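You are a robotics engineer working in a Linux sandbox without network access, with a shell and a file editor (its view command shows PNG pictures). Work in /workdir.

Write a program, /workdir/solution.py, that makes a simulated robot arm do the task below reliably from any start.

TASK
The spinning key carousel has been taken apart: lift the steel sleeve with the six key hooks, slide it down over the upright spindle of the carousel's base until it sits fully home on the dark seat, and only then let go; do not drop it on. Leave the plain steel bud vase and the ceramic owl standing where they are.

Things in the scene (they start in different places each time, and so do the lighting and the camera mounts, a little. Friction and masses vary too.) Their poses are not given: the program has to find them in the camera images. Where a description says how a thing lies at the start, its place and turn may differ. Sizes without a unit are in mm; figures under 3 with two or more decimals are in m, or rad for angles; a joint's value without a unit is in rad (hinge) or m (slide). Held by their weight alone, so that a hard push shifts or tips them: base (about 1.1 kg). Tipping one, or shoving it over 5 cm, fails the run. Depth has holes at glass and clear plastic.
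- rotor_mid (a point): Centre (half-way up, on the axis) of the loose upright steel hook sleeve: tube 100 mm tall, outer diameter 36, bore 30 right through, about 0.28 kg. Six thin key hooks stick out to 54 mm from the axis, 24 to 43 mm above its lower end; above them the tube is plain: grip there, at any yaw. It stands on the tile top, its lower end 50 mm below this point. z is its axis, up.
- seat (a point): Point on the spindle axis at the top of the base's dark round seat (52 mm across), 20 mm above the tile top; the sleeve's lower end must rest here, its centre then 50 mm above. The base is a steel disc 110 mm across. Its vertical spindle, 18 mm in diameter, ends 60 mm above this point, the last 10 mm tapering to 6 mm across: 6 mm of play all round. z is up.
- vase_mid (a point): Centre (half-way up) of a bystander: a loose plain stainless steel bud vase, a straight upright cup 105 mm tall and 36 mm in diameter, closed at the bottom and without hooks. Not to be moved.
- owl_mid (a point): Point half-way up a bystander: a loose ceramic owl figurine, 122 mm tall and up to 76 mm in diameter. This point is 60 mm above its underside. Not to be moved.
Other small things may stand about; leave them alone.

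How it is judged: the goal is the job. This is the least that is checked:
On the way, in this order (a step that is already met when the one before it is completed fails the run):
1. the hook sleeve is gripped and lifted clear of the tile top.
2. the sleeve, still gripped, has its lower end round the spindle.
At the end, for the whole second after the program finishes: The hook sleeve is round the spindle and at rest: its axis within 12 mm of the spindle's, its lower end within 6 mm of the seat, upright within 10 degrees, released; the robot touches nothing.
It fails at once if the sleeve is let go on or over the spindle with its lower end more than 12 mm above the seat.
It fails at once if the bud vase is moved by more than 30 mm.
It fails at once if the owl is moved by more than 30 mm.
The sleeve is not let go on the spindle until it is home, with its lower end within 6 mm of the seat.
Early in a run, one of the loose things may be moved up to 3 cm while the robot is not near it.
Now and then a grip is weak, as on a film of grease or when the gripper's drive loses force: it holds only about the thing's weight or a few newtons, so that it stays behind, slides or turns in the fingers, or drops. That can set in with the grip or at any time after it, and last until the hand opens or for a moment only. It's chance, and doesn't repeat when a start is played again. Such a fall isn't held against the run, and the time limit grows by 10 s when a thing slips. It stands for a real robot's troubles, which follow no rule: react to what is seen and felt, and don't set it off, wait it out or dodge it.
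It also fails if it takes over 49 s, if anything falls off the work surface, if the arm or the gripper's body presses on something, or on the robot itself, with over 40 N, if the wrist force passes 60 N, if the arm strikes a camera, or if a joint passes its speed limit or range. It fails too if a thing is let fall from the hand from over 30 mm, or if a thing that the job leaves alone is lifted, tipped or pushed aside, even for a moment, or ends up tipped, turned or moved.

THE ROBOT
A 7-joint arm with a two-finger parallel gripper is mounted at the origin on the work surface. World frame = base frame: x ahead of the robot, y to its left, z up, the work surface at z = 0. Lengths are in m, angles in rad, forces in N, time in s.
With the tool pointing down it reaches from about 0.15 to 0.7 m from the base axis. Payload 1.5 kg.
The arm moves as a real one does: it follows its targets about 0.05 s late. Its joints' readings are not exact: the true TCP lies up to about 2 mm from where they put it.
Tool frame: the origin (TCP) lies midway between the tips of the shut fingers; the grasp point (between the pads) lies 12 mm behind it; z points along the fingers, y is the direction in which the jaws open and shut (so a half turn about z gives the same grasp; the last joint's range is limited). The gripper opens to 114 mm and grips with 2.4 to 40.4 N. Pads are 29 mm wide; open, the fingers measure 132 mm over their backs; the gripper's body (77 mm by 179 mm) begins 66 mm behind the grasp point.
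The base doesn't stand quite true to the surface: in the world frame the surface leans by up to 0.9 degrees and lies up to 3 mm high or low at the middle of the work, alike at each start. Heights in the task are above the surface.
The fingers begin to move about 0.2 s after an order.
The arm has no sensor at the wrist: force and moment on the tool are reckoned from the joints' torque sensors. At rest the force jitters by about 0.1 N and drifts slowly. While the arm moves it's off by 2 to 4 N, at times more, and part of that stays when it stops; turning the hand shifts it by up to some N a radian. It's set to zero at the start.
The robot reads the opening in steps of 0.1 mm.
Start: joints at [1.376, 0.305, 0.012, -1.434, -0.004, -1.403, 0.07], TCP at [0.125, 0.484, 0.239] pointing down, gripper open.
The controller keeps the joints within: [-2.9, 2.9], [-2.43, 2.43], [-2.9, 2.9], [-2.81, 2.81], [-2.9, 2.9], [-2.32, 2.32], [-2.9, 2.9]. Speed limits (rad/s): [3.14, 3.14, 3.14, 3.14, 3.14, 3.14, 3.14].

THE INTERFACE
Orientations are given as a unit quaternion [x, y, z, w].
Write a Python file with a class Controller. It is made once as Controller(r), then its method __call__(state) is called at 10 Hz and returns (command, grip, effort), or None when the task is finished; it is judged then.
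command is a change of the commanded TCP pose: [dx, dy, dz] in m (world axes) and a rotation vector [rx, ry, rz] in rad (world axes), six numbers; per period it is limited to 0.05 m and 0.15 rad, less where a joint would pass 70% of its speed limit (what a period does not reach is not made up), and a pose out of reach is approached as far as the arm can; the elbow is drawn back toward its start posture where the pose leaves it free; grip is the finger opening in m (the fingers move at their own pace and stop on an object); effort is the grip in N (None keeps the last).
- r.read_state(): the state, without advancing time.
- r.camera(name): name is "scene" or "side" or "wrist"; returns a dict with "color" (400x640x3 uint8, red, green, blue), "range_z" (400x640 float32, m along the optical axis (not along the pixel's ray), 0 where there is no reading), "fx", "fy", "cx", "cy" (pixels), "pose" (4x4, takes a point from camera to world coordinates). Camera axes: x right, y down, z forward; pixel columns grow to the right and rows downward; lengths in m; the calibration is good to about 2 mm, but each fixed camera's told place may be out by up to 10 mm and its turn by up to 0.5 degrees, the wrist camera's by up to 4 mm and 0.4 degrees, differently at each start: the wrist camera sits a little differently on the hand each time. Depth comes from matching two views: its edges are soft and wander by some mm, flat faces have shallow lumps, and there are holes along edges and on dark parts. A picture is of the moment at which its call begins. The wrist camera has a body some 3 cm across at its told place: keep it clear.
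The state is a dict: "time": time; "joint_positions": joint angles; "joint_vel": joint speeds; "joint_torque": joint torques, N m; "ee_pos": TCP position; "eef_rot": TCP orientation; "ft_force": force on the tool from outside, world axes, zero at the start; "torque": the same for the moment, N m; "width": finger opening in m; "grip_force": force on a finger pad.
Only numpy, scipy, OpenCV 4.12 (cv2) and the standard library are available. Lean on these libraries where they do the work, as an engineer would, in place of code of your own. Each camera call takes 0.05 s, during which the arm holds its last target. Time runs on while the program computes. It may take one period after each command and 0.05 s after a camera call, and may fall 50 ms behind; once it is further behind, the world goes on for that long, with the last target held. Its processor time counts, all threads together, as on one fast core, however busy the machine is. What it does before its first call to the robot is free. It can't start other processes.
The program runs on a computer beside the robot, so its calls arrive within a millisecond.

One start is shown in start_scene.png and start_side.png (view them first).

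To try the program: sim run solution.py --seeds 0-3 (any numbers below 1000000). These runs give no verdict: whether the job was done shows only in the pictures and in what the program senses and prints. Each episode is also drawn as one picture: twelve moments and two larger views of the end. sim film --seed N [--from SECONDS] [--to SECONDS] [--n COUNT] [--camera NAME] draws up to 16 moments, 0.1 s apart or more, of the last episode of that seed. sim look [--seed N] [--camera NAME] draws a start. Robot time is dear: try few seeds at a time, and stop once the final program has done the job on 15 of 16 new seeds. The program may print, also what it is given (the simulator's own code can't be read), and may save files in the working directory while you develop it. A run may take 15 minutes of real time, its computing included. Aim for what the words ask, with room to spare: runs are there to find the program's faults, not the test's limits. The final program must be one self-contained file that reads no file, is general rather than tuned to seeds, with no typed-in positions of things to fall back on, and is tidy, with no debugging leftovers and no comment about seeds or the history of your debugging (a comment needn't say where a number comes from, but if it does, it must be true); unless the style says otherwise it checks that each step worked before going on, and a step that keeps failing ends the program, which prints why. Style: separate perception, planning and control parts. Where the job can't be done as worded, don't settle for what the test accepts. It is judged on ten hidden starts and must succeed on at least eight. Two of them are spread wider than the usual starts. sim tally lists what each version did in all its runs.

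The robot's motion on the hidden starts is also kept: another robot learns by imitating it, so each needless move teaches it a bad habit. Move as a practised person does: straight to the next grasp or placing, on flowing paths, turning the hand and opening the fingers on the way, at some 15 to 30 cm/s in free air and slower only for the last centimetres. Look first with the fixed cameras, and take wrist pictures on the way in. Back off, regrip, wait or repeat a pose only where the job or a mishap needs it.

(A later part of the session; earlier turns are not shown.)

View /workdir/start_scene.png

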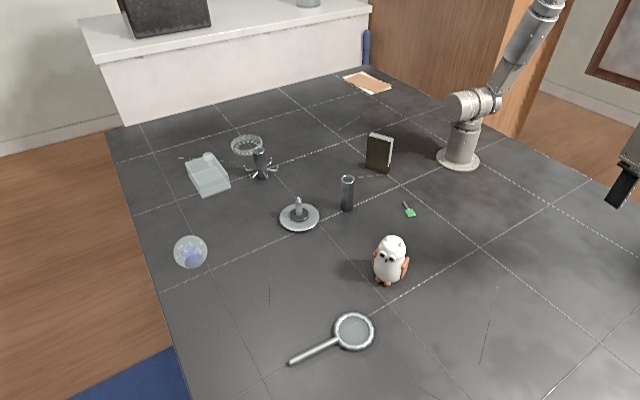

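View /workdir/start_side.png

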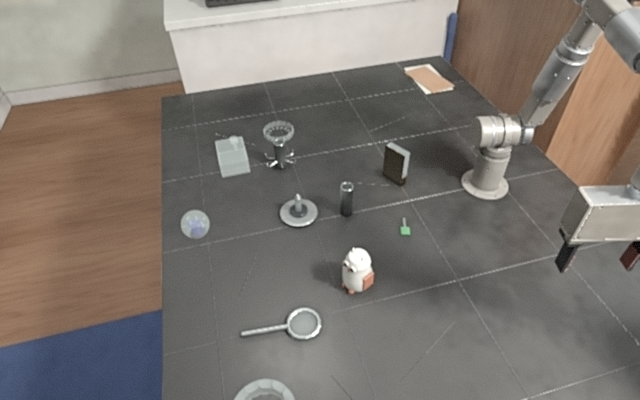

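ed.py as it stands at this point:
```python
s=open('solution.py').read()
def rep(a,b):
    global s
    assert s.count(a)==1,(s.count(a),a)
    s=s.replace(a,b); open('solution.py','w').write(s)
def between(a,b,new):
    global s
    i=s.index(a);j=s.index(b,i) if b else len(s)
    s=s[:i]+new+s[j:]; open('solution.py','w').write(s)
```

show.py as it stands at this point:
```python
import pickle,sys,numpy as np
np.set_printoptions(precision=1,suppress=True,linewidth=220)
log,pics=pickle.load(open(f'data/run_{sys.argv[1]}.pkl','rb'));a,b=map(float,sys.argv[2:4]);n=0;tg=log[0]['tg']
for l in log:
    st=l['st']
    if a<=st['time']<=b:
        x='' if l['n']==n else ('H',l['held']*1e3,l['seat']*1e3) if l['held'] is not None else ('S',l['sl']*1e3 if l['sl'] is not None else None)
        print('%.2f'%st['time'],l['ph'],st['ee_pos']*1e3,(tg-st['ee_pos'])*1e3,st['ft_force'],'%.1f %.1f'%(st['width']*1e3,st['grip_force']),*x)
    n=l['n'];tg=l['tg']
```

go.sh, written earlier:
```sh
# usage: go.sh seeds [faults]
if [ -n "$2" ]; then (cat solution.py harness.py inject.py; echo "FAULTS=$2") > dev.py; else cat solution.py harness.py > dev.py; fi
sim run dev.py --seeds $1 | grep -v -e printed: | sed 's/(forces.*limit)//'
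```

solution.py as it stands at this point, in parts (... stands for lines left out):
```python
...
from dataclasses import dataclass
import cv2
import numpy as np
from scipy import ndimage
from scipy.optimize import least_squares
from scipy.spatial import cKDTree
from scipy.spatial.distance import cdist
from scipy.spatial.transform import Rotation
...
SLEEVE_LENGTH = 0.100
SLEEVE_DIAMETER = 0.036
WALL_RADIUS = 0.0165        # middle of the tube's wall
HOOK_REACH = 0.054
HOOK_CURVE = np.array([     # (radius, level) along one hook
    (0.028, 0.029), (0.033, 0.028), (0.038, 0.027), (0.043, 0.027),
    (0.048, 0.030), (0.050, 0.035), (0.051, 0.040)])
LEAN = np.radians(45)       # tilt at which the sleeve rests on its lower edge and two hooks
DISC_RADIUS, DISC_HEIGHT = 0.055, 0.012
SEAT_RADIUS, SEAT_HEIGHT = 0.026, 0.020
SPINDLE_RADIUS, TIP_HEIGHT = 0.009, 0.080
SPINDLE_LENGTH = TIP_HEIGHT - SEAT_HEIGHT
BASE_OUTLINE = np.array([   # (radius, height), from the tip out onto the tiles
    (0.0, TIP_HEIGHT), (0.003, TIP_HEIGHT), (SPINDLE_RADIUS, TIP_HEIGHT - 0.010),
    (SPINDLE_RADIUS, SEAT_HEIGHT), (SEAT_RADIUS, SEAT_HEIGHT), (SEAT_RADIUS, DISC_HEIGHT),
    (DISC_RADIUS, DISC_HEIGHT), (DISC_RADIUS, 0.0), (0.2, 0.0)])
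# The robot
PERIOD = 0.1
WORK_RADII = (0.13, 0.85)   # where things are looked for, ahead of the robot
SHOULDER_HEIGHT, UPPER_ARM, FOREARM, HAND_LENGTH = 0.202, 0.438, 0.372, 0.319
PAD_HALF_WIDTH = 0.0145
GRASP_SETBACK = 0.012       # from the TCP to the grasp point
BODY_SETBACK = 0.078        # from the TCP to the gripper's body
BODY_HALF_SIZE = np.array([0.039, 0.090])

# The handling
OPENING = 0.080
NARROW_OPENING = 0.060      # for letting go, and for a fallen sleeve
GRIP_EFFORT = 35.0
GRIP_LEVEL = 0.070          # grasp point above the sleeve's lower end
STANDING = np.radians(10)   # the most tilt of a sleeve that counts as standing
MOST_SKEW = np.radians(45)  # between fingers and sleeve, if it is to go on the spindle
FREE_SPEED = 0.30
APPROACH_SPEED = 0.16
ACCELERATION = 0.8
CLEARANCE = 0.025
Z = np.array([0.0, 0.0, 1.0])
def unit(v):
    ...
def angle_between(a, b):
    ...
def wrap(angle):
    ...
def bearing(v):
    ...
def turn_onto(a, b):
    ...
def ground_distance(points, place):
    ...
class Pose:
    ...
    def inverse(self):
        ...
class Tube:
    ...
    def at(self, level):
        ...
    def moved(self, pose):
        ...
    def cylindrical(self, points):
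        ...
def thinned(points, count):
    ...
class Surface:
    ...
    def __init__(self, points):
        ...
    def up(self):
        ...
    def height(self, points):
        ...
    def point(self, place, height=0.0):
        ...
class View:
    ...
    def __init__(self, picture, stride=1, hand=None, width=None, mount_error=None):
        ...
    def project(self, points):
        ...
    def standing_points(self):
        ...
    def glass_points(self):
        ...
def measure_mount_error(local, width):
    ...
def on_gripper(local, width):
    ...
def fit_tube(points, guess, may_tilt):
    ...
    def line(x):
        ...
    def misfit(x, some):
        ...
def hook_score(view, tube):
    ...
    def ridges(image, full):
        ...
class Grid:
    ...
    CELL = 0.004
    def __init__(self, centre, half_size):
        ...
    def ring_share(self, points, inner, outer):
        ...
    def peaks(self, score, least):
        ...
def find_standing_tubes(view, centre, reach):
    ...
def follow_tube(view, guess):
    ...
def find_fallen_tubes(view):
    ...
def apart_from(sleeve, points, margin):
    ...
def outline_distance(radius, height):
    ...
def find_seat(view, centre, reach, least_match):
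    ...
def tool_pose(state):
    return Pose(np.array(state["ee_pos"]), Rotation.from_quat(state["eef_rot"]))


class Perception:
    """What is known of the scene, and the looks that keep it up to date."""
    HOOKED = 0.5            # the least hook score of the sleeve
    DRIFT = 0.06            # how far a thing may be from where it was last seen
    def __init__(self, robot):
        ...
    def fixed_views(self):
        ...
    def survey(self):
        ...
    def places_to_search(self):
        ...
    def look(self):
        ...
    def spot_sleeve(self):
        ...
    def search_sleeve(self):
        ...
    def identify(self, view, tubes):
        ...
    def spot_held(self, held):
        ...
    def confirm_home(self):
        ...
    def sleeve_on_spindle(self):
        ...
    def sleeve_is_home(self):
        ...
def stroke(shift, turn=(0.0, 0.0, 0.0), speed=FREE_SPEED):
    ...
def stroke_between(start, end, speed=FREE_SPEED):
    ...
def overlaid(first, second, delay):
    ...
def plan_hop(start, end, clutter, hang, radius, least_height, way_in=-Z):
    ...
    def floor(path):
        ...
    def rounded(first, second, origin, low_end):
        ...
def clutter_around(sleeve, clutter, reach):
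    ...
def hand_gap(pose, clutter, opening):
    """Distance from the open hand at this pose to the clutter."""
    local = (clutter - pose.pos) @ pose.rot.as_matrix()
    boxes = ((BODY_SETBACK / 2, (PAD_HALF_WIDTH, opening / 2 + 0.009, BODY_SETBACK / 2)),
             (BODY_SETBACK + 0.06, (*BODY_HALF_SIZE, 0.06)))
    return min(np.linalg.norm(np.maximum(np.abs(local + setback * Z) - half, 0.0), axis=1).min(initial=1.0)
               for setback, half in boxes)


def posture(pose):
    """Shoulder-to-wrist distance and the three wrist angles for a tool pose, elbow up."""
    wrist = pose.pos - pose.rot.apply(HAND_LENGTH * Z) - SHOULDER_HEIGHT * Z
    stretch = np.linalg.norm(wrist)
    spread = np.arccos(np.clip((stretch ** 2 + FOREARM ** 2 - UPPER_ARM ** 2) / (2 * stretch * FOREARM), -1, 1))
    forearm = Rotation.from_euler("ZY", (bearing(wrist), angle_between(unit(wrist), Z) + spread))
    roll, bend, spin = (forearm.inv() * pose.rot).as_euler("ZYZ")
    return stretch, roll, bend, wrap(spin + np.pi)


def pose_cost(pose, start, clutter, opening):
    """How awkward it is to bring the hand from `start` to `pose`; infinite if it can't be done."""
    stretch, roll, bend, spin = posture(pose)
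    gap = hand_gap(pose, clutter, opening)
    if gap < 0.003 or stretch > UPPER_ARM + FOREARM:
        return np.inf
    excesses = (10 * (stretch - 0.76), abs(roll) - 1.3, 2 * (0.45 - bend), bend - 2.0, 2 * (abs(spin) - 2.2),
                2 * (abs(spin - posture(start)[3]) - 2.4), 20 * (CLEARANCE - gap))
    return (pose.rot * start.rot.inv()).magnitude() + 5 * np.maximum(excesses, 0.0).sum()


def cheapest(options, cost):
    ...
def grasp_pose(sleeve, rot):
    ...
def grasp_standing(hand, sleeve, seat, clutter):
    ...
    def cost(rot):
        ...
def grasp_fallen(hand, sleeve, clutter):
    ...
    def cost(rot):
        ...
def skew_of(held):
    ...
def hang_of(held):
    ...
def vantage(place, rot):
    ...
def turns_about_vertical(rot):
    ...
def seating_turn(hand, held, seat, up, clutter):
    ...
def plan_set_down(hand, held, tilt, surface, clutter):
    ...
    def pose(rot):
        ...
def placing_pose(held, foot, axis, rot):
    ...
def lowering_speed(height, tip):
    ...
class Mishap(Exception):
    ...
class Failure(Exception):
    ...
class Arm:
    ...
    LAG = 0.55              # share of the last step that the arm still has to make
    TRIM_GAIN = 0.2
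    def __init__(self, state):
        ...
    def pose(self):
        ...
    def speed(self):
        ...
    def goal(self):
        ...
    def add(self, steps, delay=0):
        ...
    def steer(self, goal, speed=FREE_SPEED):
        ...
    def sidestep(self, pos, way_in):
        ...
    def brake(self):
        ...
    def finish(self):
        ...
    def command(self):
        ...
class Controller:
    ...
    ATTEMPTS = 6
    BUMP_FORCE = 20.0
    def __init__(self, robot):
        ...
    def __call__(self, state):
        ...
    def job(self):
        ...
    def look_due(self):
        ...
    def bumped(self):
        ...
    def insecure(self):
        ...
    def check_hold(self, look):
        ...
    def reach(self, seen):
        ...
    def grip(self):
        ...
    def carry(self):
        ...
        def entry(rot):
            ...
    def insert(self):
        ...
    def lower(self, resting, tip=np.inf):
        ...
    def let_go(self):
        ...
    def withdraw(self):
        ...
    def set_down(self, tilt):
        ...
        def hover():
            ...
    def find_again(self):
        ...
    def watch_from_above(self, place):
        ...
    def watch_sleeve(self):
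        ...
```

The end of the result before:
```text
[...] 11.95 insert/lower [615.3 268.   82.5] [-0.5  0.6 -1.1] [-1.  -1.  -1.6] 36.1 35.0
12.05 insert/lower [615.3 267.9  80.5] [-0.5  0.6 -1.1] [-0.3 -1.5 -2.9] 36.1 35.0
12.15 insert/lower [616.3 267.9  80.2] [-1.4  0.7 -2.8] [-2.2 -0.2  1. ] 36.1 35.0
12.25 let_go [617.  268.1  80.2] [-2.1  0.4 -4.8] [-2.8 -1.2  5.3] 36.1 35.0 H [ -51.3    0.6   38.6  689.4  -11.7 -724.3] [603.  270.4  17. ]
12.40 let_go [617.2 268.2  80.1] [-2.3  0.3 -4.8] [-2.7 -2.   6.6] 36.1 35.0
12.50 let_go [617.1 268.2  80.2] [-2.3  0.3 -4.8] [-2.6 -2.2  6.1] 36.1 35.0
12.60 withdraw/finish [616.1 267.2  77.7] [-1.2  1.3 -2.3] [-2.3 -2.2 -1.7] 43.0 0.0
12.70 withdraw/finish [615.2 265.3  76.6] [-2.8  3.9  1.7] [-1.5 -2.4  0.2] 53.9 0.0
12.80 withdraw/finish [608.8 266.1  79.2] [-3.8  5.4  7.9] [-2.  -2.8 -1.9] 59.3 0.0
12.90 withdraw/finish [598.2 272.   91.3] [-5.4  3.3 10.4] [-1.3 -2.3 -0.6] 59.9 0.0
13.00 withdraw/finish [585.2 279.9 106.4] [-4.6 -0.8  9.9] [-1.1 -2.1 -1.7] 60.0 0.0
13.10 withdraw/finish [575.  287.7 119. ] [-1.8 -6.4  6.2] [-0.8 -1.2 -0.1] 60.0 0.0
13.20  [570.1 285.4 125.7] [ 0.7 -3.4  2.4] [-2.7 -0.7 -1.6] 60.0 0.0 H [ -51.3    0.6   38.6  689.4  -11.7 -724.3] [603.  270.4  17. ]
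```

```bash
cd /workdir; cat > t10.py <<'E'
from solution import *
import pickle,glob
np.set_printoptions(precision=3,suppress=True,linewidth=200)
log,pics=pickle.load(open('data/run_883616.pkl','rb'))
n,st,c=pics[-1];h=tool_pose(st);v=View(c,2,h,st['width']);sl=Tube(log[-1]['sl'][:3],log[-1]['sl'][3:])
cl=clutter_around(sl,v.standing_points(),.3)
for lean in (15,25,35):
    g=grasp_pose(sl,Rotation.from_euler("zyz",(0,np.pi+np.radians(lean),bearing(sl.axis))))
    print(lean,g.pos,[round(hand_gap(g,cl,o),4) for o in(.06,.048)],np.array(posture(g)))
for f in sorted(glob.glob('data/run_*')):
    log,pics=pickle.load(open(f,'rb'));o=[];me=None
    for n,st,c in pics[2:6]:
        if st['width']<.05: continue
        v=View(c,2,tool_pose(st),st['width'],me);me=v.mount_error
        o.append([round(float(hook_score(v,t)),2) for t in find_standing_tubes(v,st['ee_pos'],.3)])
    n,st,c=pics[-1];v=View(c,2,tool_pose(st),st['width'],me);t=follow_tube(v,Tube(log[-1]['seat'],Z))
    print(f,o,me*1e3,t and round(float(hook_score(v,t)),2))
E
python3 t10.py
```

```text
15 [0.502 0.073 0.026] [np.float64(0.0034), np.float64(0.0039)] [ 0.5   -0.361  0.796  1.593]
25 [0.503 0.071 0.027] [np.float64(0.0018), np.float64(0.0028)] [ 0.487 -0.617  0.811  1.889]
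35 [0.504 0.069 0.028] [np.float64(0.0), np.float64(0.0012)] [ 0.478 -0.839  0.879  2.157]
data/run_872275.pkl [[0.61], [0.94], [0.93]] [-0.343 -1.38   0.   ] 0.72
data/run_873241.pkl [[0.03], [0.84], [0.95]] [-3.447  1.121  0.   ] 0.71
data/run_879340.pkl [[0.93], [0.86], [0.92], [0.86]] [-2.416  1.131  0.   ] 0.63
data/run_881897.pkl [[0.86], [0.94], [0.8]] [-0.538  1.124  0.   ] 0.6
data/run_882344.pkl [[0.13], [0.85, 0.09], [0.15, 0.87]] [-2.591 -2.749  0.   ] 0.65
data/run_883616.pkl [[0.82], [0.84], [0.87, 0.13]] [-2.115 -2.728  0.   ] 0.22
data/run_884266.pkl [[0.74], [0.95], [0.95]] [-0.397  1.493  0.   ] 0.6
data/run_885067.pkl [[], [0.97], [0.98]] [ 1.044 -0.548  0.   ] 0.66
data/run_887488.pkl [[0.85], [0.93], [0.91]] [2.533 0.917 0.   ] 0.57
data/run_894955.pkl [[], [0.92], [0.9]] [ 0.723 -0.066  0.   ] 0.66
data/run_896828.pkl [[0.42], [0.88], [0.96]] [-2.013  0.885  0.   ] 0.59
data/run_897259.pkl [[0.86], [0.9, 0.17], [0.93, 0.22]] [-2.941  0.203  0.   ] 0.65
data/run_897794.pkl [[0.87, 0.17], [0.91, 0.17], [0.88, 0.16], [0.92]] [ 0.113 -0.043  0.   ] 0.5
data/run_901515.pkl [[0.85], [0.88], [0.9]] [-0.105  1.85   0.   ] 0.64
data/run_914700.pkl [[0.92, 0.11], [0.96], [0.92]] [-0.981 -1.467  0.   ] 0.62
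```

```bash
cd /workdir; python3 - <<'E'
from ed import *
rep("gap < 0.003 or","gap < 0.001 or")
rep("HOOKED = 0.5 ","HOOKED = 0.42")
between("    boxes = ((BODY_SETBACK / 2","def posture",'''    return min(np.linalg.norm(np.maximum(np.abs(local - centre) - half, 0.0), axis=1).min(initial=1.0)
               for centre, half in (fingers, BODY_BOX, CAMERA_BOX))


''')
rep('''    local = (clutter - pose.pos) @ pose.rot.as_matrix()
''','''    local = (clutter - pose.pos) @ pose.rot.as_matrix()
    fingers = (0.0, 0.0, -BODY_SETBACK / 2), (PAD_HALF_WIDTH, opening / 2 + 0.009, BODY_SETBACK / 2)
''')
rep("BODY_HALF_SIZE = np.array([0.039, 0.090])\n","""BODY_BOX = (0.0, 0.0, -BODY_SETBACK - 0.06), (0.039, 0.090, 0.06)   # centre, half size
CAMERA_BOX = (0.080, -0.012, -0.165), (0.02, 0.02, 0.02)
""")
E
bash go.sh 5-11 "{887488:('carry',10,.038,2),881897:('grip',6,.0375,5),872275:('carry',8,.038,2),914700:('insert',1,.038,2),884266:('carry',9,.038,2),882344:('carry',10,.038,2),873241:('carry',9,'weak',999)}"
```

```text
seed 5: ran (14.31 s, 0.26 s of it while the program computed)
  peaks : {'wrist_N': 7.66, 'joint_speed': 0.53}
    fault ('carry', 10, 0.038, 2)
    fault at 3.85
    Attempt 1: the sleeve slipped out of the fingers.
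    The sleeve is home.
    log 887488 off 6.4 h 21.2 tilt 4.7 pics 25 hang [42. 60.]
seed 6: ran (11.5 s, 0.1 s of it while the program computed)
  peaks : {'wrist_N': 8.37, 'joint_speed': 0.31}
    fault ('grip', 6, 0.0375, 5)
    fault at 3.60
    Attempt 1: the hold wasn't sure, so the sleeve was set down for a new grip.
    The sleeve is home.
    log 881897 off 0.9 h 20.1 tilt 1.1 pics 20 hang [56. 63.]
seed 7: ran (15.5 s, 0.3 s of it while the program computed)
  peaks : {'wrist_N': 5.79, 'joint_speed': 0.34}
    fault ('carry', 8, 0.038, 2)
    fault at 3.83
    Attempt 1: the sleeve slipped out of the fingers.
    The sleeve is home.
    log 872275 off 6.1 h 20.5 tilt 3.3 pics 26 hang [56. 92.]
seed 8: ran (9.89 s, 0.14 s of it while the program computed)
  peaks : {'wrist_N': 9.55, 'joint_speed': 0.33}
    fault ('insert', 1, 0.038, 2)
    fault at 4.84
    Attempt 1: the sleeve slipped out of the fingers.
    The sleeve is home.
    log 914700 off 2.8 h 19.6 tilt 1.5 pics 17 hang [56. 98.]
seed 9: ran (22.22 s, 0.38 s of it while the program computed)
  peaks : {'wrist_N': 8.04, 'joint_speed': 0.67}
    fault ('carry', 9, 0.038, 2)
    fault at 3.94
    Attempt 1: the sleeve slipped out of the fingers.
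    Attempt 2: the fallen sleeve had to be propped on its hooks for a new grip.
    The sleeve is home.
    log 884266 off 0.2 h 19.6 tilt 0.8 pics 29 hang [-21.  83.]
seed 10: ran (15.37 s, 0.28 s of it while the program computed)
  peaks : {'wrist_N': 8.33, 'joint_speed': 0.54}
    fault ('carry', 10, 0.038, 2)
    fault at 5.03
    Attempt 1: the sleeve slipped out of the fingers.
    The sleeve is home.
    log 882344 off 5.4 h 20.5 tilt 2.6 pics 26 hang [56. 81.]
seed 11: ran (13.96 s, 0.11 s of it while the program computed)
  peaks : {'wrist_N': 7.09, 'joint_speed': 0.27}
    fault ('carry', 9, 'weak', 999)
    fault at 5.01
    Attempt 1: the hold wasn't sure, so the sleeve was set down for a new grip.
    The sleeve is home.
    log 873241 off 1.9 h 19.7 tilt 1.5 pics 31 hang [56. 60.]
seed 5 drawn, picture: /workdir/pics/film_58_5.png
seed 6 drawn, picture: /workdir/pics/film_58_6.png
seed 7 drawn, picture: /workdir/pics/film_58_7.png
seed 8 drawn, picture: /workdir/pics/film_58_8.png
seed 9 drawn, picture: /workdir/pics/film_58_9.png
seed 10 drawn, picture: /workdir/pics/film_58_10.png
seed 11 drawn, picture: /workdir/pics/film_58_11.png
7 run
```

View /workdir/pics/film_58_9.png

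View /workdir/pics/film_58_5.png

```bash
cd /workdir; python3 show.py 873241 4.9 9 | cut -c1-170; cat solution.py
```

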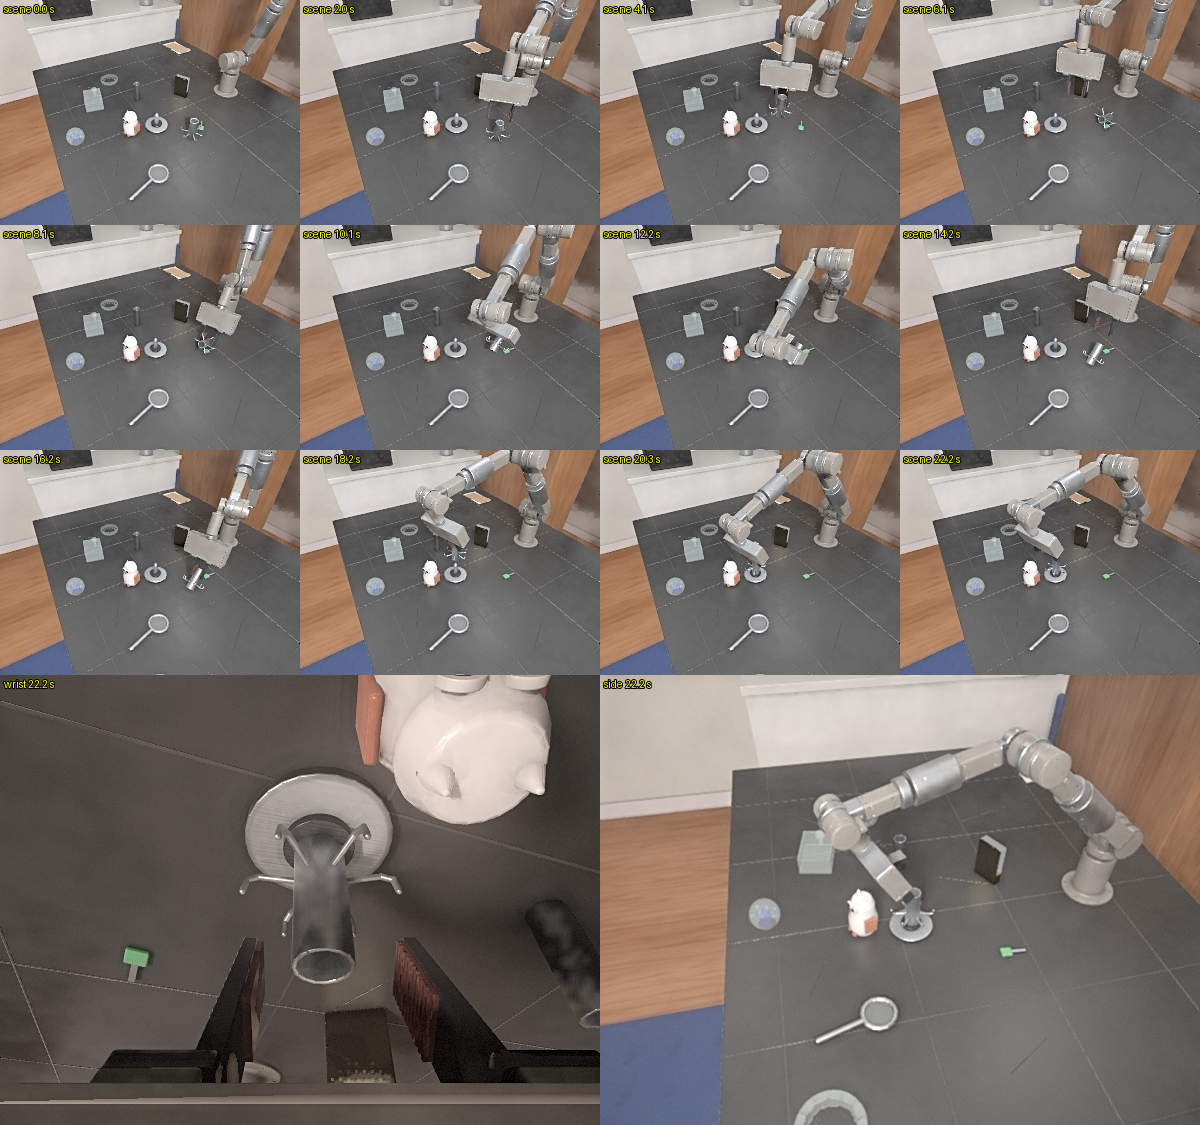

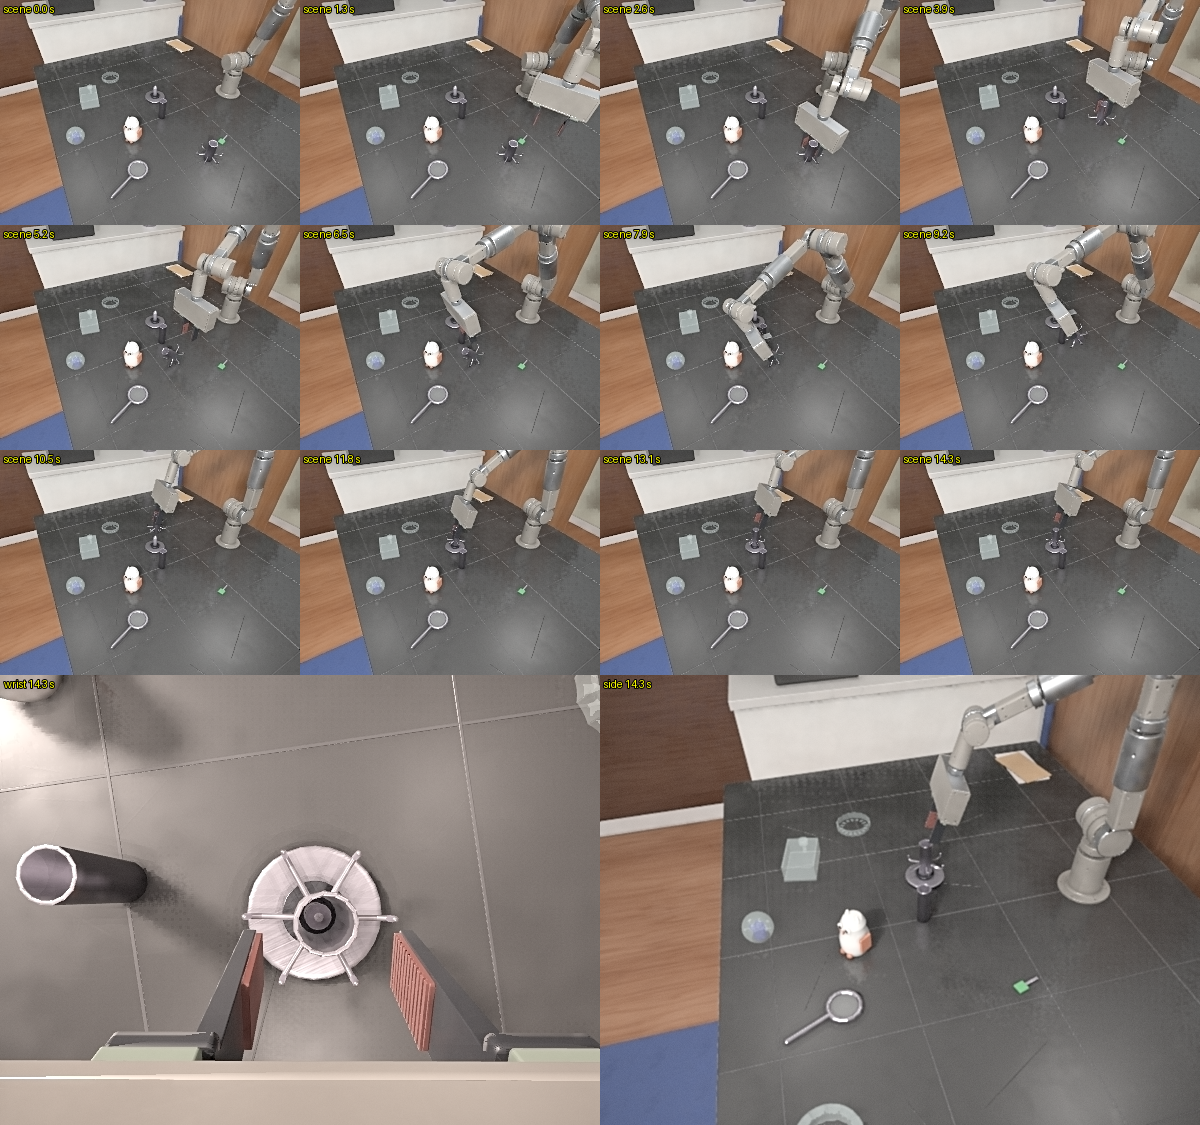

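```text
4.91 carry [559.8 -68.9 155.6] [7.4 7.8 2.2] [-3.3  0.2 -2.3] 36.1 35.0
5.01 carry [574.7 -57.2 164.8] [ 7.8 15.  -3.6] [-1.1 -1.8 -1.6] 36.1 35.0
5.11 carry/set_down [592.7 -33.3 166.2] [ 6.3 11.2 -5. ] [-0.4 -0.4 -1.9] 37.0 2.4 H [   0.5    0.4   56.3  -12.2  -10.2 -999.9] [666.7  59.5  18.1]
5.26 carry/set_down [600.4 -15.4 164.9] [ 6.9  0.3 -3.3] [-3.4  0.  -1.3] 37.1 2.4 H [  10.    -0.7   56.7 -143.4    6.2 -989.6] [667.   59.7  18.2]
5.41 carry/set_down [607.7 -19.2 164.3] [ 2.8 -1.6 -2.6] [-2.3  0.2 -0.1] 37.0 2.4 H [   8.4    0.3   58.5 -117.3   -7.8 -993.1] [666.7  59.3  18.1]
5.56 carry/set_down [612.5 -26.7 161.3] [-2.  -8.6 -2.8] [-0.9 -0.3 -2.3] 37.0 2.4 H [   8.2    0.4   58.9 -114.6   -8.  -993.4] [666.9  59.5  18.1]
5.71 carry/set_down [612.1 -39.9 155. ] [-1.6 -5.4 -6.5] [-1.3 -0.1 -1.5] 37.0 2.4 H [   9.9   -0.3   58.7 -139.1   -1.4 -990.3] [667.   59.6  18.1]
5.86 carry/set_down [613.7 -51.9 143.4] [-3.2  3.  -9.8] [ 0.  -1.9  1.3] 37.0 2.4 H [   7.1    1.    59.3  -98.7  -16.  -995. ] [666.6  59.6  18.1]
6.01 carry/set_down [612.8 -48.5 126.3] [-2.3 -0.6 -8.1] [-0.3 -0.4  0.7] 37.0 2.4 H [   9.5   -0.8   59.3 -132.4    5.9 -991.2] [666.7  59.6  18.1]
6.16 carry/set_down [610.7 -45.3 110.7] [-0.4 -3.7 -7.9] [-0.2  0.1  0. ] 37.0 2.4 H [   8.5   -0.3   59.5 -117.3    0.2 -993.1] [666.7  59.7  18.1]
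6.31 carry/set_down [610.2 -51.8  96.2] [ 0.2  2.8 -8.6] [-1.9 -0.8 -0.1] 37.0 2.4 H [   6.8    0.6   60.   -93.3  -11.9 -995.6] [666.7  59.9  18.1]
6.46 carry/set_down/lower [611.7 -49.1  82.4] [-1.2  0.1 -6.3] [ 0.6 -1.1 -1. ] 37.0 2.4 H [   6.7    0.4   60.4  -91.5   -6.1 -995.8] [666.9  59.6  18.1]
6.61 carry/set_down/lower [609.5 -49.4  73.1] [ 1.   1.3 -3.1] [-0.8  0.3 -0.2] 37.0 2.4 H [   7.4    0.1   60.4 -100.2   -5.1 -995. ] [666.6  59.7  18.1]
6.76 carry/set_down/lower [612.4 -48.   68.1] [-2.  -0.3 -1.8] [-0.  -0.4 -1.9] 37.0 2.4
6.86 carry/set_down/lower [611.5 -48.   64.9] [-1.1 -0.3 -0.8] [-0.6  0.7 -2.5] 37.0 2.4
6.96 carry/set_down/lower [611.6 -48.1  62.9] [-1.2 -0.2 -0.8] [ 0.7  0.8 -1.9] 37.0 2.4
7.06 carry/set_down/lower [611.5 -47.9  60.9] [-1.1 -0.4 -0.8] [0.  0.8 1.2] 37.0 2.4
7.16 carry/set_down/let_go [612.  -48.   60.6] [-1.5 -0.3 -2.5] [-0.9  0.6  4.8] 37.0 2.4 H [   8.1   -0.5   60.  -110.1    0.8 -993.9] [666.7  59.9  18. ]
7.31 carry/set_down/let_go [611.9 -48.   60.5] [-1.5 -0.4 -2.4] [-0.4  0.6  7.9] 36.1 35.0
7.41 carry/set_down/let_go [612.  -48.   60.5] [-1.5 -0.4 -2.4] [-0.4  0.4  9.2] 36.1 35.0
7.51 find_again/watch_sleeve [612.4 -47.4  57.8] [-2.  -0.9  0.3] [ 1.6 -0.8 -0.3] 43.0 0.0 H [   8.1   -0.5   60.  -110.1    0.8 -993.9] [666.6  59.8  18. ]
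7.66 reach [611.7 -48.4  57.4] [-1.3  0.1  0.7] [ 1.1 -0.2  1.8] 57.8 0.0 H [   8.1   -0.5   60.  -110.1    0.8 -993.9] [666.6  59.7  18.1]
7.86 reach [610.7 -47.7  56.7] [-0.1 -0.4  1.4] [ 0.9  0.5 -0.5] 66.9 0.0
7.96 reach [610.1 -44.6  54.4] [ 0.9 -3.   3.6] [ 0.3 -0.2 -0.2] 77.0 0.0
8.06 grip [610.6 -44.6  54.9] [ 0.9 -2.5  3.1] [0.6 1.1 1.2] 79.7 0.0
8.16 grip [611.4 -49.4  57.1] [0.5 2.8 0.8] [ 1.2 -0.4  1.5] 80.0 0.0
8.26 grip [610.9 -52.7  58.9] [ 1.2  6.3 -1. ] [ 0.3 -2.7  1.9] 80.0 0.0
8.36 grip [610.8 -48.   59. ] [ 1.2  1.5 -1.1] [-0.5 -1.2  0. ] 73.0 0.0
8.46 grip [612.3 -46.3  59. ] [-0.3 -0.1 -1.1] [-1.  -0.7  0.4] 62.2 0.0
8.56 grip [612.4 -46.7  59. ] [-0.4  0.3 -1. ] [-1.4 -0.8 -0.1] 51.0 0.0
8.66 grip [612.4 -46.2  58.8] [-0.4 -0.3 -0.9] [-0.9  0.  -0.3] 39.7 0.0
8.76 carry [612.4 -46.   58.8] [-0.4 -0.4 -0.9] [-1.5 -0.8 -0.4] 36.1 35.0
8.86 carry [612.2 -45.1  59.1] [-0.1 -1.3  2.3] [-0.5 -0.8 -1.9] 36.1 35.0
8.96 carry [609.9 -44.   63.7] [ 2.1 -2.4  8.2] [-1.8 -0.6 -3.2] 36.1 35.0
"""Slide the key carousel's hook sleeve over the spindle of its base.

Perception turns depth pictures into poses, planning turns poses into smooth
strokes, control plays the strokes and watches the senses.  Units: m, rad, N, s.
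"""
from dataclasses import dataclass

import cv2
import numpy as np
from scipy import ndimage
from scipy.optimize import least_squares
from scipy.spatial import cKDTree
from scipy.spatial.distance import cdist
from scipy.spatial.transform import Rotation

# The parts
SLEEVE_LENGTH = 0.100
SLEEVE_DIAMETER = 0.036
WALL_RADIUS = 0.0165        # middle of the tube's wall
HOOK_REACH = 0.054
HOOK_CURVE = np.array([     # (radius, level) along one hook
    (0.028, 0.029), (0.033, 0.028), (0.038, 0.027), (0.043, 0.027),
    (0.048, 0.030), (0.050, 0.035), (0.051, 0.040)])
LEAN = np.radians(45)       # tilt at which the sleeve rests on its lower edge and two hooks
DISC_RADIUS, DISC_HEIGHT = 0.055, 0.012
SEAT_RADIUS, SEAT_HEIGHT = 0.026, 0.020
SPINDLE_RADIUS, TIP_HEIGHT = 0.009, 0.080
SPINDLE_LENGTH = TIP_HEIGHT - SEAT_HEIGHT
BASE_OUTLINE = np.array([   # (radius, height), from the tip out onto the tiles
    (0.0, TIP_HEIGHT), (0.003, TIP_HEIGHT), (SPINDLE_RADIUS, TIP_HEIGHT - 0.010),
    (SPINDLE_RADIUS, SEAT_HEIGHT), (SEAT_RADIUS, SEAT_HEIGHT), (SEAT_RADIUS, DISC_HEIGHT),
    (DISC_RADIUS, DISC_HEIGHT), (DISC_RADIUS, 0.0), (0.2, 0.0)])

# The robot
PERIOD = 0.1
WORK_RADII = (0.13, 0.85)   # where things are looked for, ahead of the robot
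SHOULDER_HEIGHT, UPPER_ARM, FOREARM, HAND_LENGTH = 0.202, 0.438, 0.372, 0.319
PAD_HALF_WIDTH = 0.0145
GRASP_SETBACK = 0.012       # from the TCP to the grasp point
BODY_SETBACK = 0.078        # from the TCP to the gripper's body
BODY_BOX = (0.0, 0.0, -BODY_SETBACK - 0.06), (0.039, 0.090, 0.06)   # centre, half size
CAMERA_BOX = (0.080, -0.012, -0.165), (0.02, 0.02, 0.02)

# The handling
OPENING = 0.080
NARROW_OPENING = 0.060      # for letting go, and for a fallen sleeve
GRIP_EFFORT = 35.0
GRIP_LEVEL = 0.070          # grasp point above the sleeve's lower end
STANDING = np.radians(10)   # the most tilt of a sleeve that counts as standing
MOST_SKEW = np.radians(45)  # between fingers and sleeve, if it is to go on the spindle
FREE_SPEED = 0.30
APPROACH_SPEED = 0.16
ACCELERATION = 0.8
CLEARANCE = 0.025

Z = np.array([0.0, 0.0, 1.0])


def unit(v):
    return v / np.maximum(np.linalg.norm(v, axis=-1, keepdims=True), 1e-12)


def angle_between(a, b):
    return np.arccos(np.clip(a @ b, -1.0, 1.0))


def wrap(angle):
    return (angle + np.pi) % (2 * np.pi) - np.pi


def bearing(v):
    return np.arctan2(v[1], v[0])


def turn_onto(a, b):
    """The shortest rotation that takes direction a onto direction b."""
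    return Rotation.align_vectors([b], [a])[0]


def ground_distance(points, place):
    return np.hypot(points[..., 0] - place[0], points[..., 1] - place[1])


@dataclass
class Pose:
    pos: np.ndarray
    rot: Rotation

    def inverse(self):
        return Pose(-self.rot.inv().apply(self.pos), self.rot.inv())


@dataclass
class Tube:
    foot: np.ndarray        # centre of the lower end
    axis: np.ndarray        # from the lower end to the upper

    def at(self, level):
        return self.foot + level * self.axis

    def moved(self, pose):
        return Tube(pose.pos + pose.rot.apply(self.foot), pose.rot.apply(self.axis))

    def cylindrical(self, points):
        """Radius and level of points about this tube."""
        level = (points - self.foot) @ self.axis
        return np.linalg.norm(points - self.foot - np.outer(level, self.axis), axis=1), level


# --------------------------------------------------------------------------
# Perception
# --------------------------------------------------------------------------

def thinned(points, count):
    if len(points) <= count:
        return points
    return points[np.linspace(0, len(points) - 1, count).astype(int)]


class Surface:
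    """The tile top, as a plane fitted to the points of one picture."""

    def __init__(self, points):
        points = thinned(points[np.abs(points[:, 2]) < 0.035], 3000)
        self.coeffs = np.zeros(3)
        if len(points) < 100:
            return
        design = np.c_[points[:, :2], np.ones(len(points))]
        self.coeffs[2] = np.median(points[:, 2])
        for band in (0.010, 0.005, 0.003, 0.003):
            near = np.abs(self.height(points)) < band
            self.coeffs = np.linalg.lstsq(design[near], points[near, 2], rcond=None)[0]

    @property
    def up(self):
        return unit(np.r_[-self.coeffs[:2], 1.0])

    def height(self, points):
        return points[..., 2] - points[..., :2] @ self.coeffs[:2] - self.coeffs[2]

    def point(self, place, height=0.0):
        return np.r_[place[:2], place[:2] @ self.coeffs[:2] + self.coeffs[2] + height]


class View:
    """One depth picture as world points, with their heights above the tiles.

    Of a wrist picture (`hand` and `width` given) the gripper's own points are
    left out, after they have served to correct the camera's place on the hand.
    """

    def __init__(self, picture, stride=1, hand=None, width=None, mount_error=None):
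        depth = picture["range_z"][::stride, ::stride]
        rows, cols = np.indices(depth.shape, dtype=np.float32) * stride
        camera = np.asarray(picture["pose"])
        rays = np.dstack([(cols - picture["cx"]) / picture["fx"] * depth,
                          (rows - picture["cy"]) / picture["fy"] * depth, depth])
        image = cv2.transform(rays, camera[:3])
        pitch = depth * (stride / picture["fx"])
        relief = cv2.morphologyEx(depth, cv2.MORPH_GRADIENT, np.ones((3, 3), np.uint8))
        reach = ground_distance(image, (0.0, 0.0))
        keep = (depth > 0) & (reach > WORK_RADII[0]) & (reach < WORK_RADII[1]) & (image[..., 0] > 0)
        points, pitch, relief = image[keep].astype(float), pitch[keep], relief[keep]

        self.mount_error, shift = mount_error, np.zeros(3)
        if hand is not None:
            local = (points - hand.pos) @ hand.rot.as_matrix()
            if mount_error is None:
                self.mount_error = measure_mount_error(local, width)
            keep = ~on_gripper(local - self.mount_error, width)
            shift = hand.rot.apply(self.mount_error)
            points, pitch, relief = points[keep] - shift, pitch[keep], relief[keep]

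        self.picture, self.hand = picture, hand
        self.eye = camera[:3, 3] - shift
        self.points = points
        self.solid = relief < 10 * pitch        # not smeared across an edge
        self.surface = Surface(points)
        self.heights = self.surface.height(points)
        self.height_image = np.where(depth > 0, self.surface.height(image), 0.0).astype(np.float32)
        self.height_image = cv2.resize(self.height_image, None, fx=stride, fy=stride)

    def project(self, points):
        p = self.picture
        local = (points - self.eye) @ np.asarray(p["pose"])[:3, :3]
        return (local[..., :2] / local[..., 2:] * (p["fx"], p["fy"]) + (p["cx"], p["cy"])).astype(np.float32)

    def standing_points(self):
        """(x, y, height) of what stands on the tiles."""
        standing = self.solid & (self.heights > 0.008) & (self.heights < 0.18)
        return np.c_[self.points[standing, :2], self.heights[standing]]

    def glass_points(self):
        """(x, y, assumed height) of what leaves large holes in the depth picture."""
        p = self.picture
        holes = cv2.erode((p["range_z"] == 0).astype(np.uint8), np.ones((7, 7), np.uint8))
        rows, cols = thinned(np.argwhere(holes), 3000).T
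        rays = np.c_[(cols - p["cx"]) / p["fx"], (rows - p["cy"]) / p["fy"], np.ones(len(rows))]
        rays = rays @ np.asarray(p["pose"])[:3, :3].T
        rays = rays[rays[:, 2] < -0.1]
        places = self.eye + rays * (0.03 - self.eye[2]) / rays[:, 2:]
        return places[ground_distance(places, (0.0, 0.0)) < WORK_RADII[1]] + 0.03 * Z


def measure_mount_error(local, width):
    """How far the open fingers are seen from where they are, in the tool frame."""
    x, y, _ = local[(local[:, 2] > -0.035) & (local[:, 2] < -0.010)].T
    off_pad = y - np.sign(y) * width / 2
    pads = (np.abs(x) < 0.008) & (np.abs(off_pad) < 0.008)
    if pads.sum() < 20:
        return np.zeros(3)
    dy = np.median(off_pad[pads])
    flanks = (np.abs(x - PAD_HALF_WIDTH) < 0.008) & (np.abs(np.abs(y - dy) - width / 2 - 0.004) < 0.003)
    dx = np.median(x[flanks]) - PAD_HALF_WIDTH if flanks.sum() >= 20 else 0.0
    return np.array([dx, dy, 0.0])


def on_gripper(local, width):
    x, y, z = local.T
    fingers = (np.abs(x) < 0.020) & (np.abs(np.abs(y) - width / 2 - 0.006) < 0.009) & (z < 0.005)
    return fingers | (z < 0.008 - BODY_SETBACK)


def fit_tube(points, guess, may_tilt):
    """Fit the tube's wall to points; returns the tube and the points on it."""
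    across = turn_onto(Z, guess.axis).as_matrix()[:, :2]
    middle = guess.at(0.7 * SLEEVE_LENGTH)

    def line(x):
        return middle + across @ x[:2], unit(guess.axis + across @ x[2:] * 20) if may_tilt else guess.axis

    def misfit(x, some):
        return Tube(*line(x)).cylindrical(some)[0] - WALL_RADIUS

    x = np.zeros(4 if may_tilt else 2)
    for scale in (0.004, 0.0015):
        x = least_squares(misfit, x, args=(thinned(points, 400),), loss="cauchy", f_scale=scale,
                          x_scale=0.005, ftol=1e-3, max_nfev=15).x
    centre, axis = line(x)
    wall = points[np.abs(misfit(x, points)) < 0.0035]
    top = np.percentile((wall - centre) @ axis, 98) if len(wall) else 0.0
    return Tube(centre + (top - SLEEVE_LENGTH) * axis, axis), wall


def hook_score(view, tube):
    """How well thin, bright, raised lines match six hooks on this tube: 0 to 1."""
    turns = np.radians(np.arange(0, 360, 3))[:, None]
    radius, level = HOOK_CURVE.T
    local = np.stack(np.broadcast_arrays(radius * np.cos(turns), radius * np.sin(turns), level), axis=-1)
    pixels = view.project(tube.foot + local @ turn_onto(Z, tube.axis).as_matrix().T)
    half = max(3, int(0.005 * view.picture["fx"] / np.linalg.norm(tube.foot - view.eye)))
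    kernel = np.ones((2 * half + 1, 2 * half + 1), np.uint8)

    def ridges(image, full):
        thin = cv2.morphologyEx(image, cv2.MORPH_TOPHAT, kernel)
        return np.minimum(cv2.remap(thin, pixels, None, cv2.INTER_LINEAR) / full, 1.0)

    grey = cv2.cvtColor(view.picture["color"], cv2.COLOR_RGB2GRAY)
    match = (ridges(view.height_image, 0.010) + ridges(grey, 40.0)).mean(axis=1) / 2
    return np.sort(match.reshape(6, -1), axis=0)[1:5].mean(axis=0).max()


class Grid:
    """A top-down raster about a place, for matching round things."""
    CELL = 0.004

    def __init__(self, centre, half_size):
        self.corner = np.asarray(centre[:2]) - half_size
        self.size = int(2 * half_size / self.CELL)

    def ring_share(self, points, inner, outer):
        """For each cell, the share of a ring about it that the points cover."""
        cells = np.floor((points[:, :2] - self.corner) / self.CELL).astype(int)
        cells = cells[((cells >= 0) & (cells < self.size)).all(axis=1)]
        covered = np.zeros((self.size, self.size), np.float32)
        covered[cells[:, 0], cells[:, 1]] = 1.0
        n = int(outer / self.CELL) + 1
        radius = np.hypot(*np.mgrid[-n:n + 1, -n:n + 1]) * self.CELL
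< truncated lines 313-737 >
... Failure(Exception):
    """The job can't go on."""


class Arm:
    """Plays queued strokes, and trims away the offset between target and reading."""
    LAG = 0.55              # share of the last step that the arm still has to make
    TRIM_GAIN = 0.2

    def __init__(self, state):
        self.state = state
        self.target = tool_pose(state)
        self.queue = np.zeros((0, 6))
        self.last = np.zeros(6)
        self.opening = OPENING
        self.touching = False   # no trimming against a contact

    @property
    def pose(self):
        return tool_pose(self.state)

    @property
    def speed(self):
        return np.linalg.norm(self.last[:3]) / PERIOD

    @property
    def goal(self):
        rot = self.target.rot
        for turn in Rotation.from_rotvec(np.vstack([np.zeros(3), self.queue[:, 3:]])):
            rot = turn * rot
        return Pose(self.target.pos + self.queue[:, :3].sum(axis=0), rot)

    def add(self, steps, delay=0):
        self.queue = overlaid(self.queue, steps, delay)

    def steer(self, goal, speed=FREE_SPEED):
        """Bend the motion under way so that it ends at this pose."""
        self.add(stroke_between(self.goal, goal, speed))

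    def sidestep(self, pos, way_in):
        """Line up with a place first, then go on to it along `way_in`."""
        shift = pos - self.target.pos
        along = (shift @ way_in) * way_in
        self.queue = stroke(shift - along)
        self.add(stroke(along, speed=APPROACH_SPEED), len(self.queue) - 1)

    def brake(self):
        self.queue = np.outer((0.5, 0.2), self.last) if self.speed > 0.12 else np.zeros((0, 6))

    def finish(self):
        while len(self.queue):
            yield

    def command(self):
        step = self.queue[0] if len(self.queue) else np.zeros(6)
        pose = self.pose
        offset = np.r_[self.target.pos - pose.pos, (self.target.rot * pose.rot.inv()).as_rotvec()]
        gain = 0.0 if self.touching else self.TRIM_GAIN / (1 + (self.speed / 0.12) ** 2)
        trim = gain * (offset - self.LAG * self.last)
        self.target = Pose(self.target.pos + step[:3], Rotation.from_rotvec(step[3:]) * self.target.rot)
        self.queue, self.last = self.queue[1:], step
        return step + trim, self.opening, GRIP_EFFORT


class Controller:
    """The steps of the job, as generators that yield once a period."""
    ATTEMPTS = 6
    BUMP_FORCE = 20.0

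    def __init__(self, robot):
        self.scene = Perception(robot)
        self.arm = None
        self.held = None        # the sleeve's pose in the tool frame
        self.as_gripped = None  # the same, when the fingers closed
        self.last_look = 0.0
        self.steps = self.job()

    def __call__(self, state):
        self.arm = self.arm or Arm(state)
        self.arm.state = state
        try:
            next(self.steps)
        except StopIteration:
            return None
        except Failure as reason:
            print(f"Giving up: {reason}.")
            return None
        return self.arm.command()

    def job(self):
        scene = self.scene
        scene.survey()
        if scene.sleeve is None or scene.seat is None:
            scene.survey()
        if scene.sleeve is None or scene.seat is None:
            raise Failure("the fixed cameras don't show both the sleeve and the base")
        for attempt in range(self.ATTEMPTS):
            try:
                if attempt:
                    yield from self.find_again()
                yield from self.reach(seen=attempt > 0)
                yield from self.grip()
                if skew_of(self.held) > MOST_SKEW + 0.05:
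                    yield from self.set_down(LEAN)
                    raise Mishap("the fallen sleeve had to be propped on its hooks for a new grip")
                if not scene.sleeve_on_spindle():
                    yield from self.carry()
                yield from self.insert()
                yield from self.let_go()
                yield from self.withdraw()
                if not scene.confirm_home():
                    raise Mishap("the sleeve didn't stay on the seat")
                print("The sleeve is home.")
                return
            except Mishap as mishap:
                print(f"Attempt {attempt + 1}: {mishap}.")
        raise Failure(f"the sleeve isn't home after {self.ATTEMPTS} attempts")

    # Watching

    def look_due(self):
        """Each picture holds the arm up a little, so they are fewer at speed."""
        interval = 0.0 if self.insecure() else 0.28 if self.arm.speed < 0.21 else 0.68
        return self.arm.state["time"] - self.last_look > interval

    def bumped(self):
        return np.linalg.norm(self.arm.state["ft_force"]) > self.BUMP_FORCE

    def insecure(self):
        return (self.arm.state["grip_force"] < GRIP_EFFORT / 3
                or np.linalg.norm(self.held.foot - self.as_gripped.foot) > 0.010)

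    def check_hold(self, look):
        """Feel that the sleeve is still held; if `look`, see how, and say whether it was seen."""
        state = self.arm.state
        if state["width"] < SLEEVE_DIAMETER - 0.005:
            self.scene.sleeve = self.held.moved(self.arm.pose)
            raise Mishap("the sleeve slipped out of the fingers")
        if not look or skew_of(self.as_gripped) > MOST_SKEW + 0.05:
            return False
        self.last_look = state["time"]
        held = self.scene.spot_held(self.held)
        self.held = held or self.held
        return held is not None

    # The job's steps

    def reach(self, seen):
        """Bring the open fingers round the sleeve, watching it on the way in."""
        arm, scene = self.arm, self.scene
        if angle_between(scene.sleeve.axis, scene.up) < STANDING:
            arm.opening, rot = OPENING, grasp_standing(arm.goal, scene.sleeve, scene.seat, scene.clutter)
        else:
            arm.opening, rot = NARROW_OPENING, grasp_fallen(arm.goal, scene.sleeve, scene.clutter)
        if rot is None:
            raise Failure("the sleeve lies where or so that the hand can't take it")
        grasp, way_in = grasp_pose(scene.sleeve, rot), rot.apply(Z)
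        if np.linalg.norm(np.cross(grasp.pos - arm.goal.pos, way_in)) < 0.012:
            arm.steer(grasp, APPROACH_SPEED)
        else:
            obstacles = np.vstack([scene.clutter, scene.sleeve.at(SLEEVE_LENGTH)])
            arm.add(plan_hop(arm.goal, grasp, obstacles, 0.0, OPENING / 2 + 0.01, SLEEVE_LENGTH + 0.06, way_in))

        looks = [0.125, 0.090, 0.060, 0.030]
        while len(arm.queue) > (2 if arm.opening == OPENING else 0):
            to_go = np.linalg.norm(grasp.pos - arm.target.pos)
            if looks and to_go < looks[0]:
                looks = [distance for distance in looks if distance < to_go]
                seen |= scene.spot_sleeve()
                before, grasp = grasp, grasp_pose(scene.sleeve, rot)
                if to_go < 0.09 and np.linalg.norm(grasp.pos - before.pos) > 0.012:
                    arm.sidestep(grasp.pos, way_in)
                arm.steer(grasp)
            if to_go < 0.06 and not seen:
                raise Mishap("the sleeve isn't where it was seen")
            if self.bumped():
                arm.queue = stroke(-0.04 * way_in)
                yield from arm.finish()
                raise Mishap("the hand met something on its way to the sleeve")
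            yield

    def grip(self):
        arm = self.arm
        arm.opening = 0.0
        for _ in range(20):
            before = arm.state["width"]
            yield
            width, firm = arm.state["width"], arm.state["grip_force"] > 0.8 * GRIP_EFFORT
            arm.touching = width < SLEEVE_DIAMETER + 0.010
            if arm.touching and (firm or abs(before - width) < 0.0003):
                break
        arm.touching = False
        if abs(width - SLEEVE_DIAMETER) > 0.004:
            raise Mishap("the fingers didn't close on the tube")
        self.held = self.as_gripped = self.scene.sleeve.moved(arm.pose.inverse())
        self.last_look = arm.state["time"]
        if self.insecure():
            raise Mishap("the grip felt weak")

    def carry(self):
        """Lift the sleeve and bring its lower end to just over the spindle's tip."""
        arm, scene = self.arm, self.scene
        rot = seating_turn(arm.goal, self.held, scene.seat, scene.up, scene.clutter)
        if rot is None:
            raise Failure("there is no room for the hand at the base")

        def entry(rot):
            return placing_pose(self.held, scene.seat + (SPINDLE_LENGTH + 0.010) * scene.up, scene.up, rot)

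        arm.add(plan_hop(arm.goal, entry(rot), scene.clutter, hang_of(self.held), HOOK_REACH, TIP_HEIGHT + CLEARANCE))
        deadline = arm.state["time"] + 2 * PERIOD * len(arm.queue)
        while len(arm.queue) > 1 and arm.state["time"] < deadline:
            yield
            if self.check_hold(self.look_due()):
                arm.steer(entry(arm.goal.rot))
            foot = self.held.moved(arm.pose).foot
            nearly_there = ground_distance(foot, scene.seat) < 0.10 and scene.surface.height(foot) > TIP_HEIGHT
            if self.bumped() or self.insecure() and not nearly_there and not scene.sleeve_on_spindle():
                yield from self.set_down(0.0)
                raise Mishap("the hold wasn't sure, so the sleeve was set down for a new grip")
            if self.insecure() and ground_distance(foot, scene.seat) < 0.004:
                break
        if not scene.seat_seen_close:
            yield from self.set_down(0.0)
            yield from self.withdraw()
            raise Failure("the wrist camera doesn't show the base where the fixed cameras did")

    def insert(self):
        """Slide the sleeve down the spindle until it is felt and seen to be on the seat."""
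        arm, scene = self.arm, self.scene
        for _ in range(3):
            yield from self.lower(lambda: Tube(scene.seat, scene.up), SPINDLE_LENGTH)
            if self.check_hold(look=True) and scene.sleeve_is_home():
                return
            print("The sleeve stopped short of the seat; lining it up again.")
            arm.touching = False
            arm.add(stroke(0.012 * scene.up))
            yield from arm.finish()
            self.check_hold(look=True)
        raise Failure("the sleeve won't go down onto the seat, so it is kept in the hand")

    def lower(self, resting, tip=np.inf):
        """Lower the held sleeve into the pose `resting()` until it bears on something.

        It passes the height `tip` only when lined up.
        """
        arm, up = self.arm, self.scene.up
        arm.queue = np.zeros((0, 6))
        loads = [arm.state["ft_force"][2]]
        for _ in range(60):
            offset = self.held.moved(arm.pose).foot - resting().foot
            height = offset @ up
            self.check_hold(height > 0.012 and self.look_due())
            end = placing_pose(self.held, resting().foot, resting().axis, arm.target.rot)
            ahead = (arm.target.pos - end.pos) @ up
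            load = arm.state["ft_force"][2]
            if load - np.median(loads[-8:]) > (3.5 if height < 0.003 else 7.0) or ahead < -0.006:
                break
            loads.append(load)
            astray = tip < height < tip + 0.014 and np.linalg.norm(offset - height * up) > 0.004
            down = 0.0 if astray else lowering_speed(ahead, tip) * PERIOD
            aside = np.clip(0.6 * (end.pos + ahead * up - arm.target.pos), -0.005, 0.005)
            turn = np.clip((end.rot * arm.target.rot.inv()).as_rotvec(), -0.04, 0.04)
            arm.touching = height < 0.008
            arm.add([np.r_[aside - down * up, turn]])
            yield

    def let_go(self):
        arm = self.arm
        arm.opening = max(arm.opening, NARROW_OPENING)
        for _ in range(15):
            if arm.state["width"] > SLEEVE_DIAMETER + 0.006:
                arm.touching = False
                return
            yield
        raise Failure("the fingers won't open")

    def withdraw(self):
        self.arm.add(stroke(self.arm.target.rot.apply(-0.07 * Z)))
        yield from self.arm.finish()

    # After a mishap

    def set_down(self, tilt):
        """Rest the held sleeve on free tiles nearby, at this tilt, and let go."""
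        arm, scene = self.arm, self.scene
        arm.brake()
        rest = plan_set_down(arm.goal, self.held, tilt, scene.surface, scene.clutter)
        if rest is None:
            raise Failure("there is no room to set the sleeve down")
        resting = self.held.moved(rest)

        def hover():
            return placing_pose(self.held, resting.foot + 0.012 * scene.up, resting.axis, rest.rot)

        if ground_distance(rest.pos, arm.goal.pos) < 0.03 and (rest.rot * arm.goal.rot.inv()).magnitude() < 0.4:
            arm.steer(hover())
        else:
            arm.add(plan_hop(arm.goal, hover(), scene.clutter, hang_of(self.held), HOOK_REACH, CLEARANCE))
        while len(arm.queue) > 2 and not self.bumped():
            yield
            if self.check_hold(self.look_due()):
                arm.steer(hover())
        yield from self.lower(lambda: resting)
        self.check_hold(look=True)
        scene.sleeve = self.held.moved(arm.pose)
        if (scene.sleeve.foot - resting.foot) @ scene.up > 0.022:
            raise Failure("the sleeve can't be set down, so it is kept in the hand")
        yield from self.let_go()
        if skew_of(self.held) > STANDING:
            yield from self.withdraw()

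    def find_again(self):
        """Open the hand and find the sleeve: from here, from higher up, then from other places."""
        arm, scene = self.arm, self.scene
        arm.brake()
        arm.opening = OPENING if angle_between(arm.target.rot.apply(Z), -Z) < STANDING else NARROW_OPENING
        yield from self.let_go()
        yield from arm.finish()
        if (yield from self.watch_sleeve()) or (yield from self.watch_from_above(scene.sleeve.at(0.05))):
            return
        for place in scene.places_to_search()[:3]:
            if (yield from self.watch_from_above(place)):
                return
        raise Failure("the sleeve can't be found again")

    def watch_from_above(self, place):
        arm = self.arm
        arm.add(plan_hop(arm.goal, vantage(place, arm.goal.rot), self.scene.clutter, 0.0, OPENING, 0.0))
        yield from arm.finish()
        return (yield from self.watch_sleeve())

    def watch_sleeve(self):
        """Look until the sleeve is seen at rest; says whether it was."""
        scene, before, misses = self.scene, None, 0
        for _ in range(12):
            if scene.search_sleeve():
                ends = np.r_[scene.sleeve.foot, scene.sleeve.at(SLEEVE_LENGTH)]
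                if before is not None and np.abs(ends - before).max() < 0.003:
                    return True
                before = ends
            else:
                misses += 1
                if misses > (1 if before is None else 4):
                    break
            yield
        return False
```

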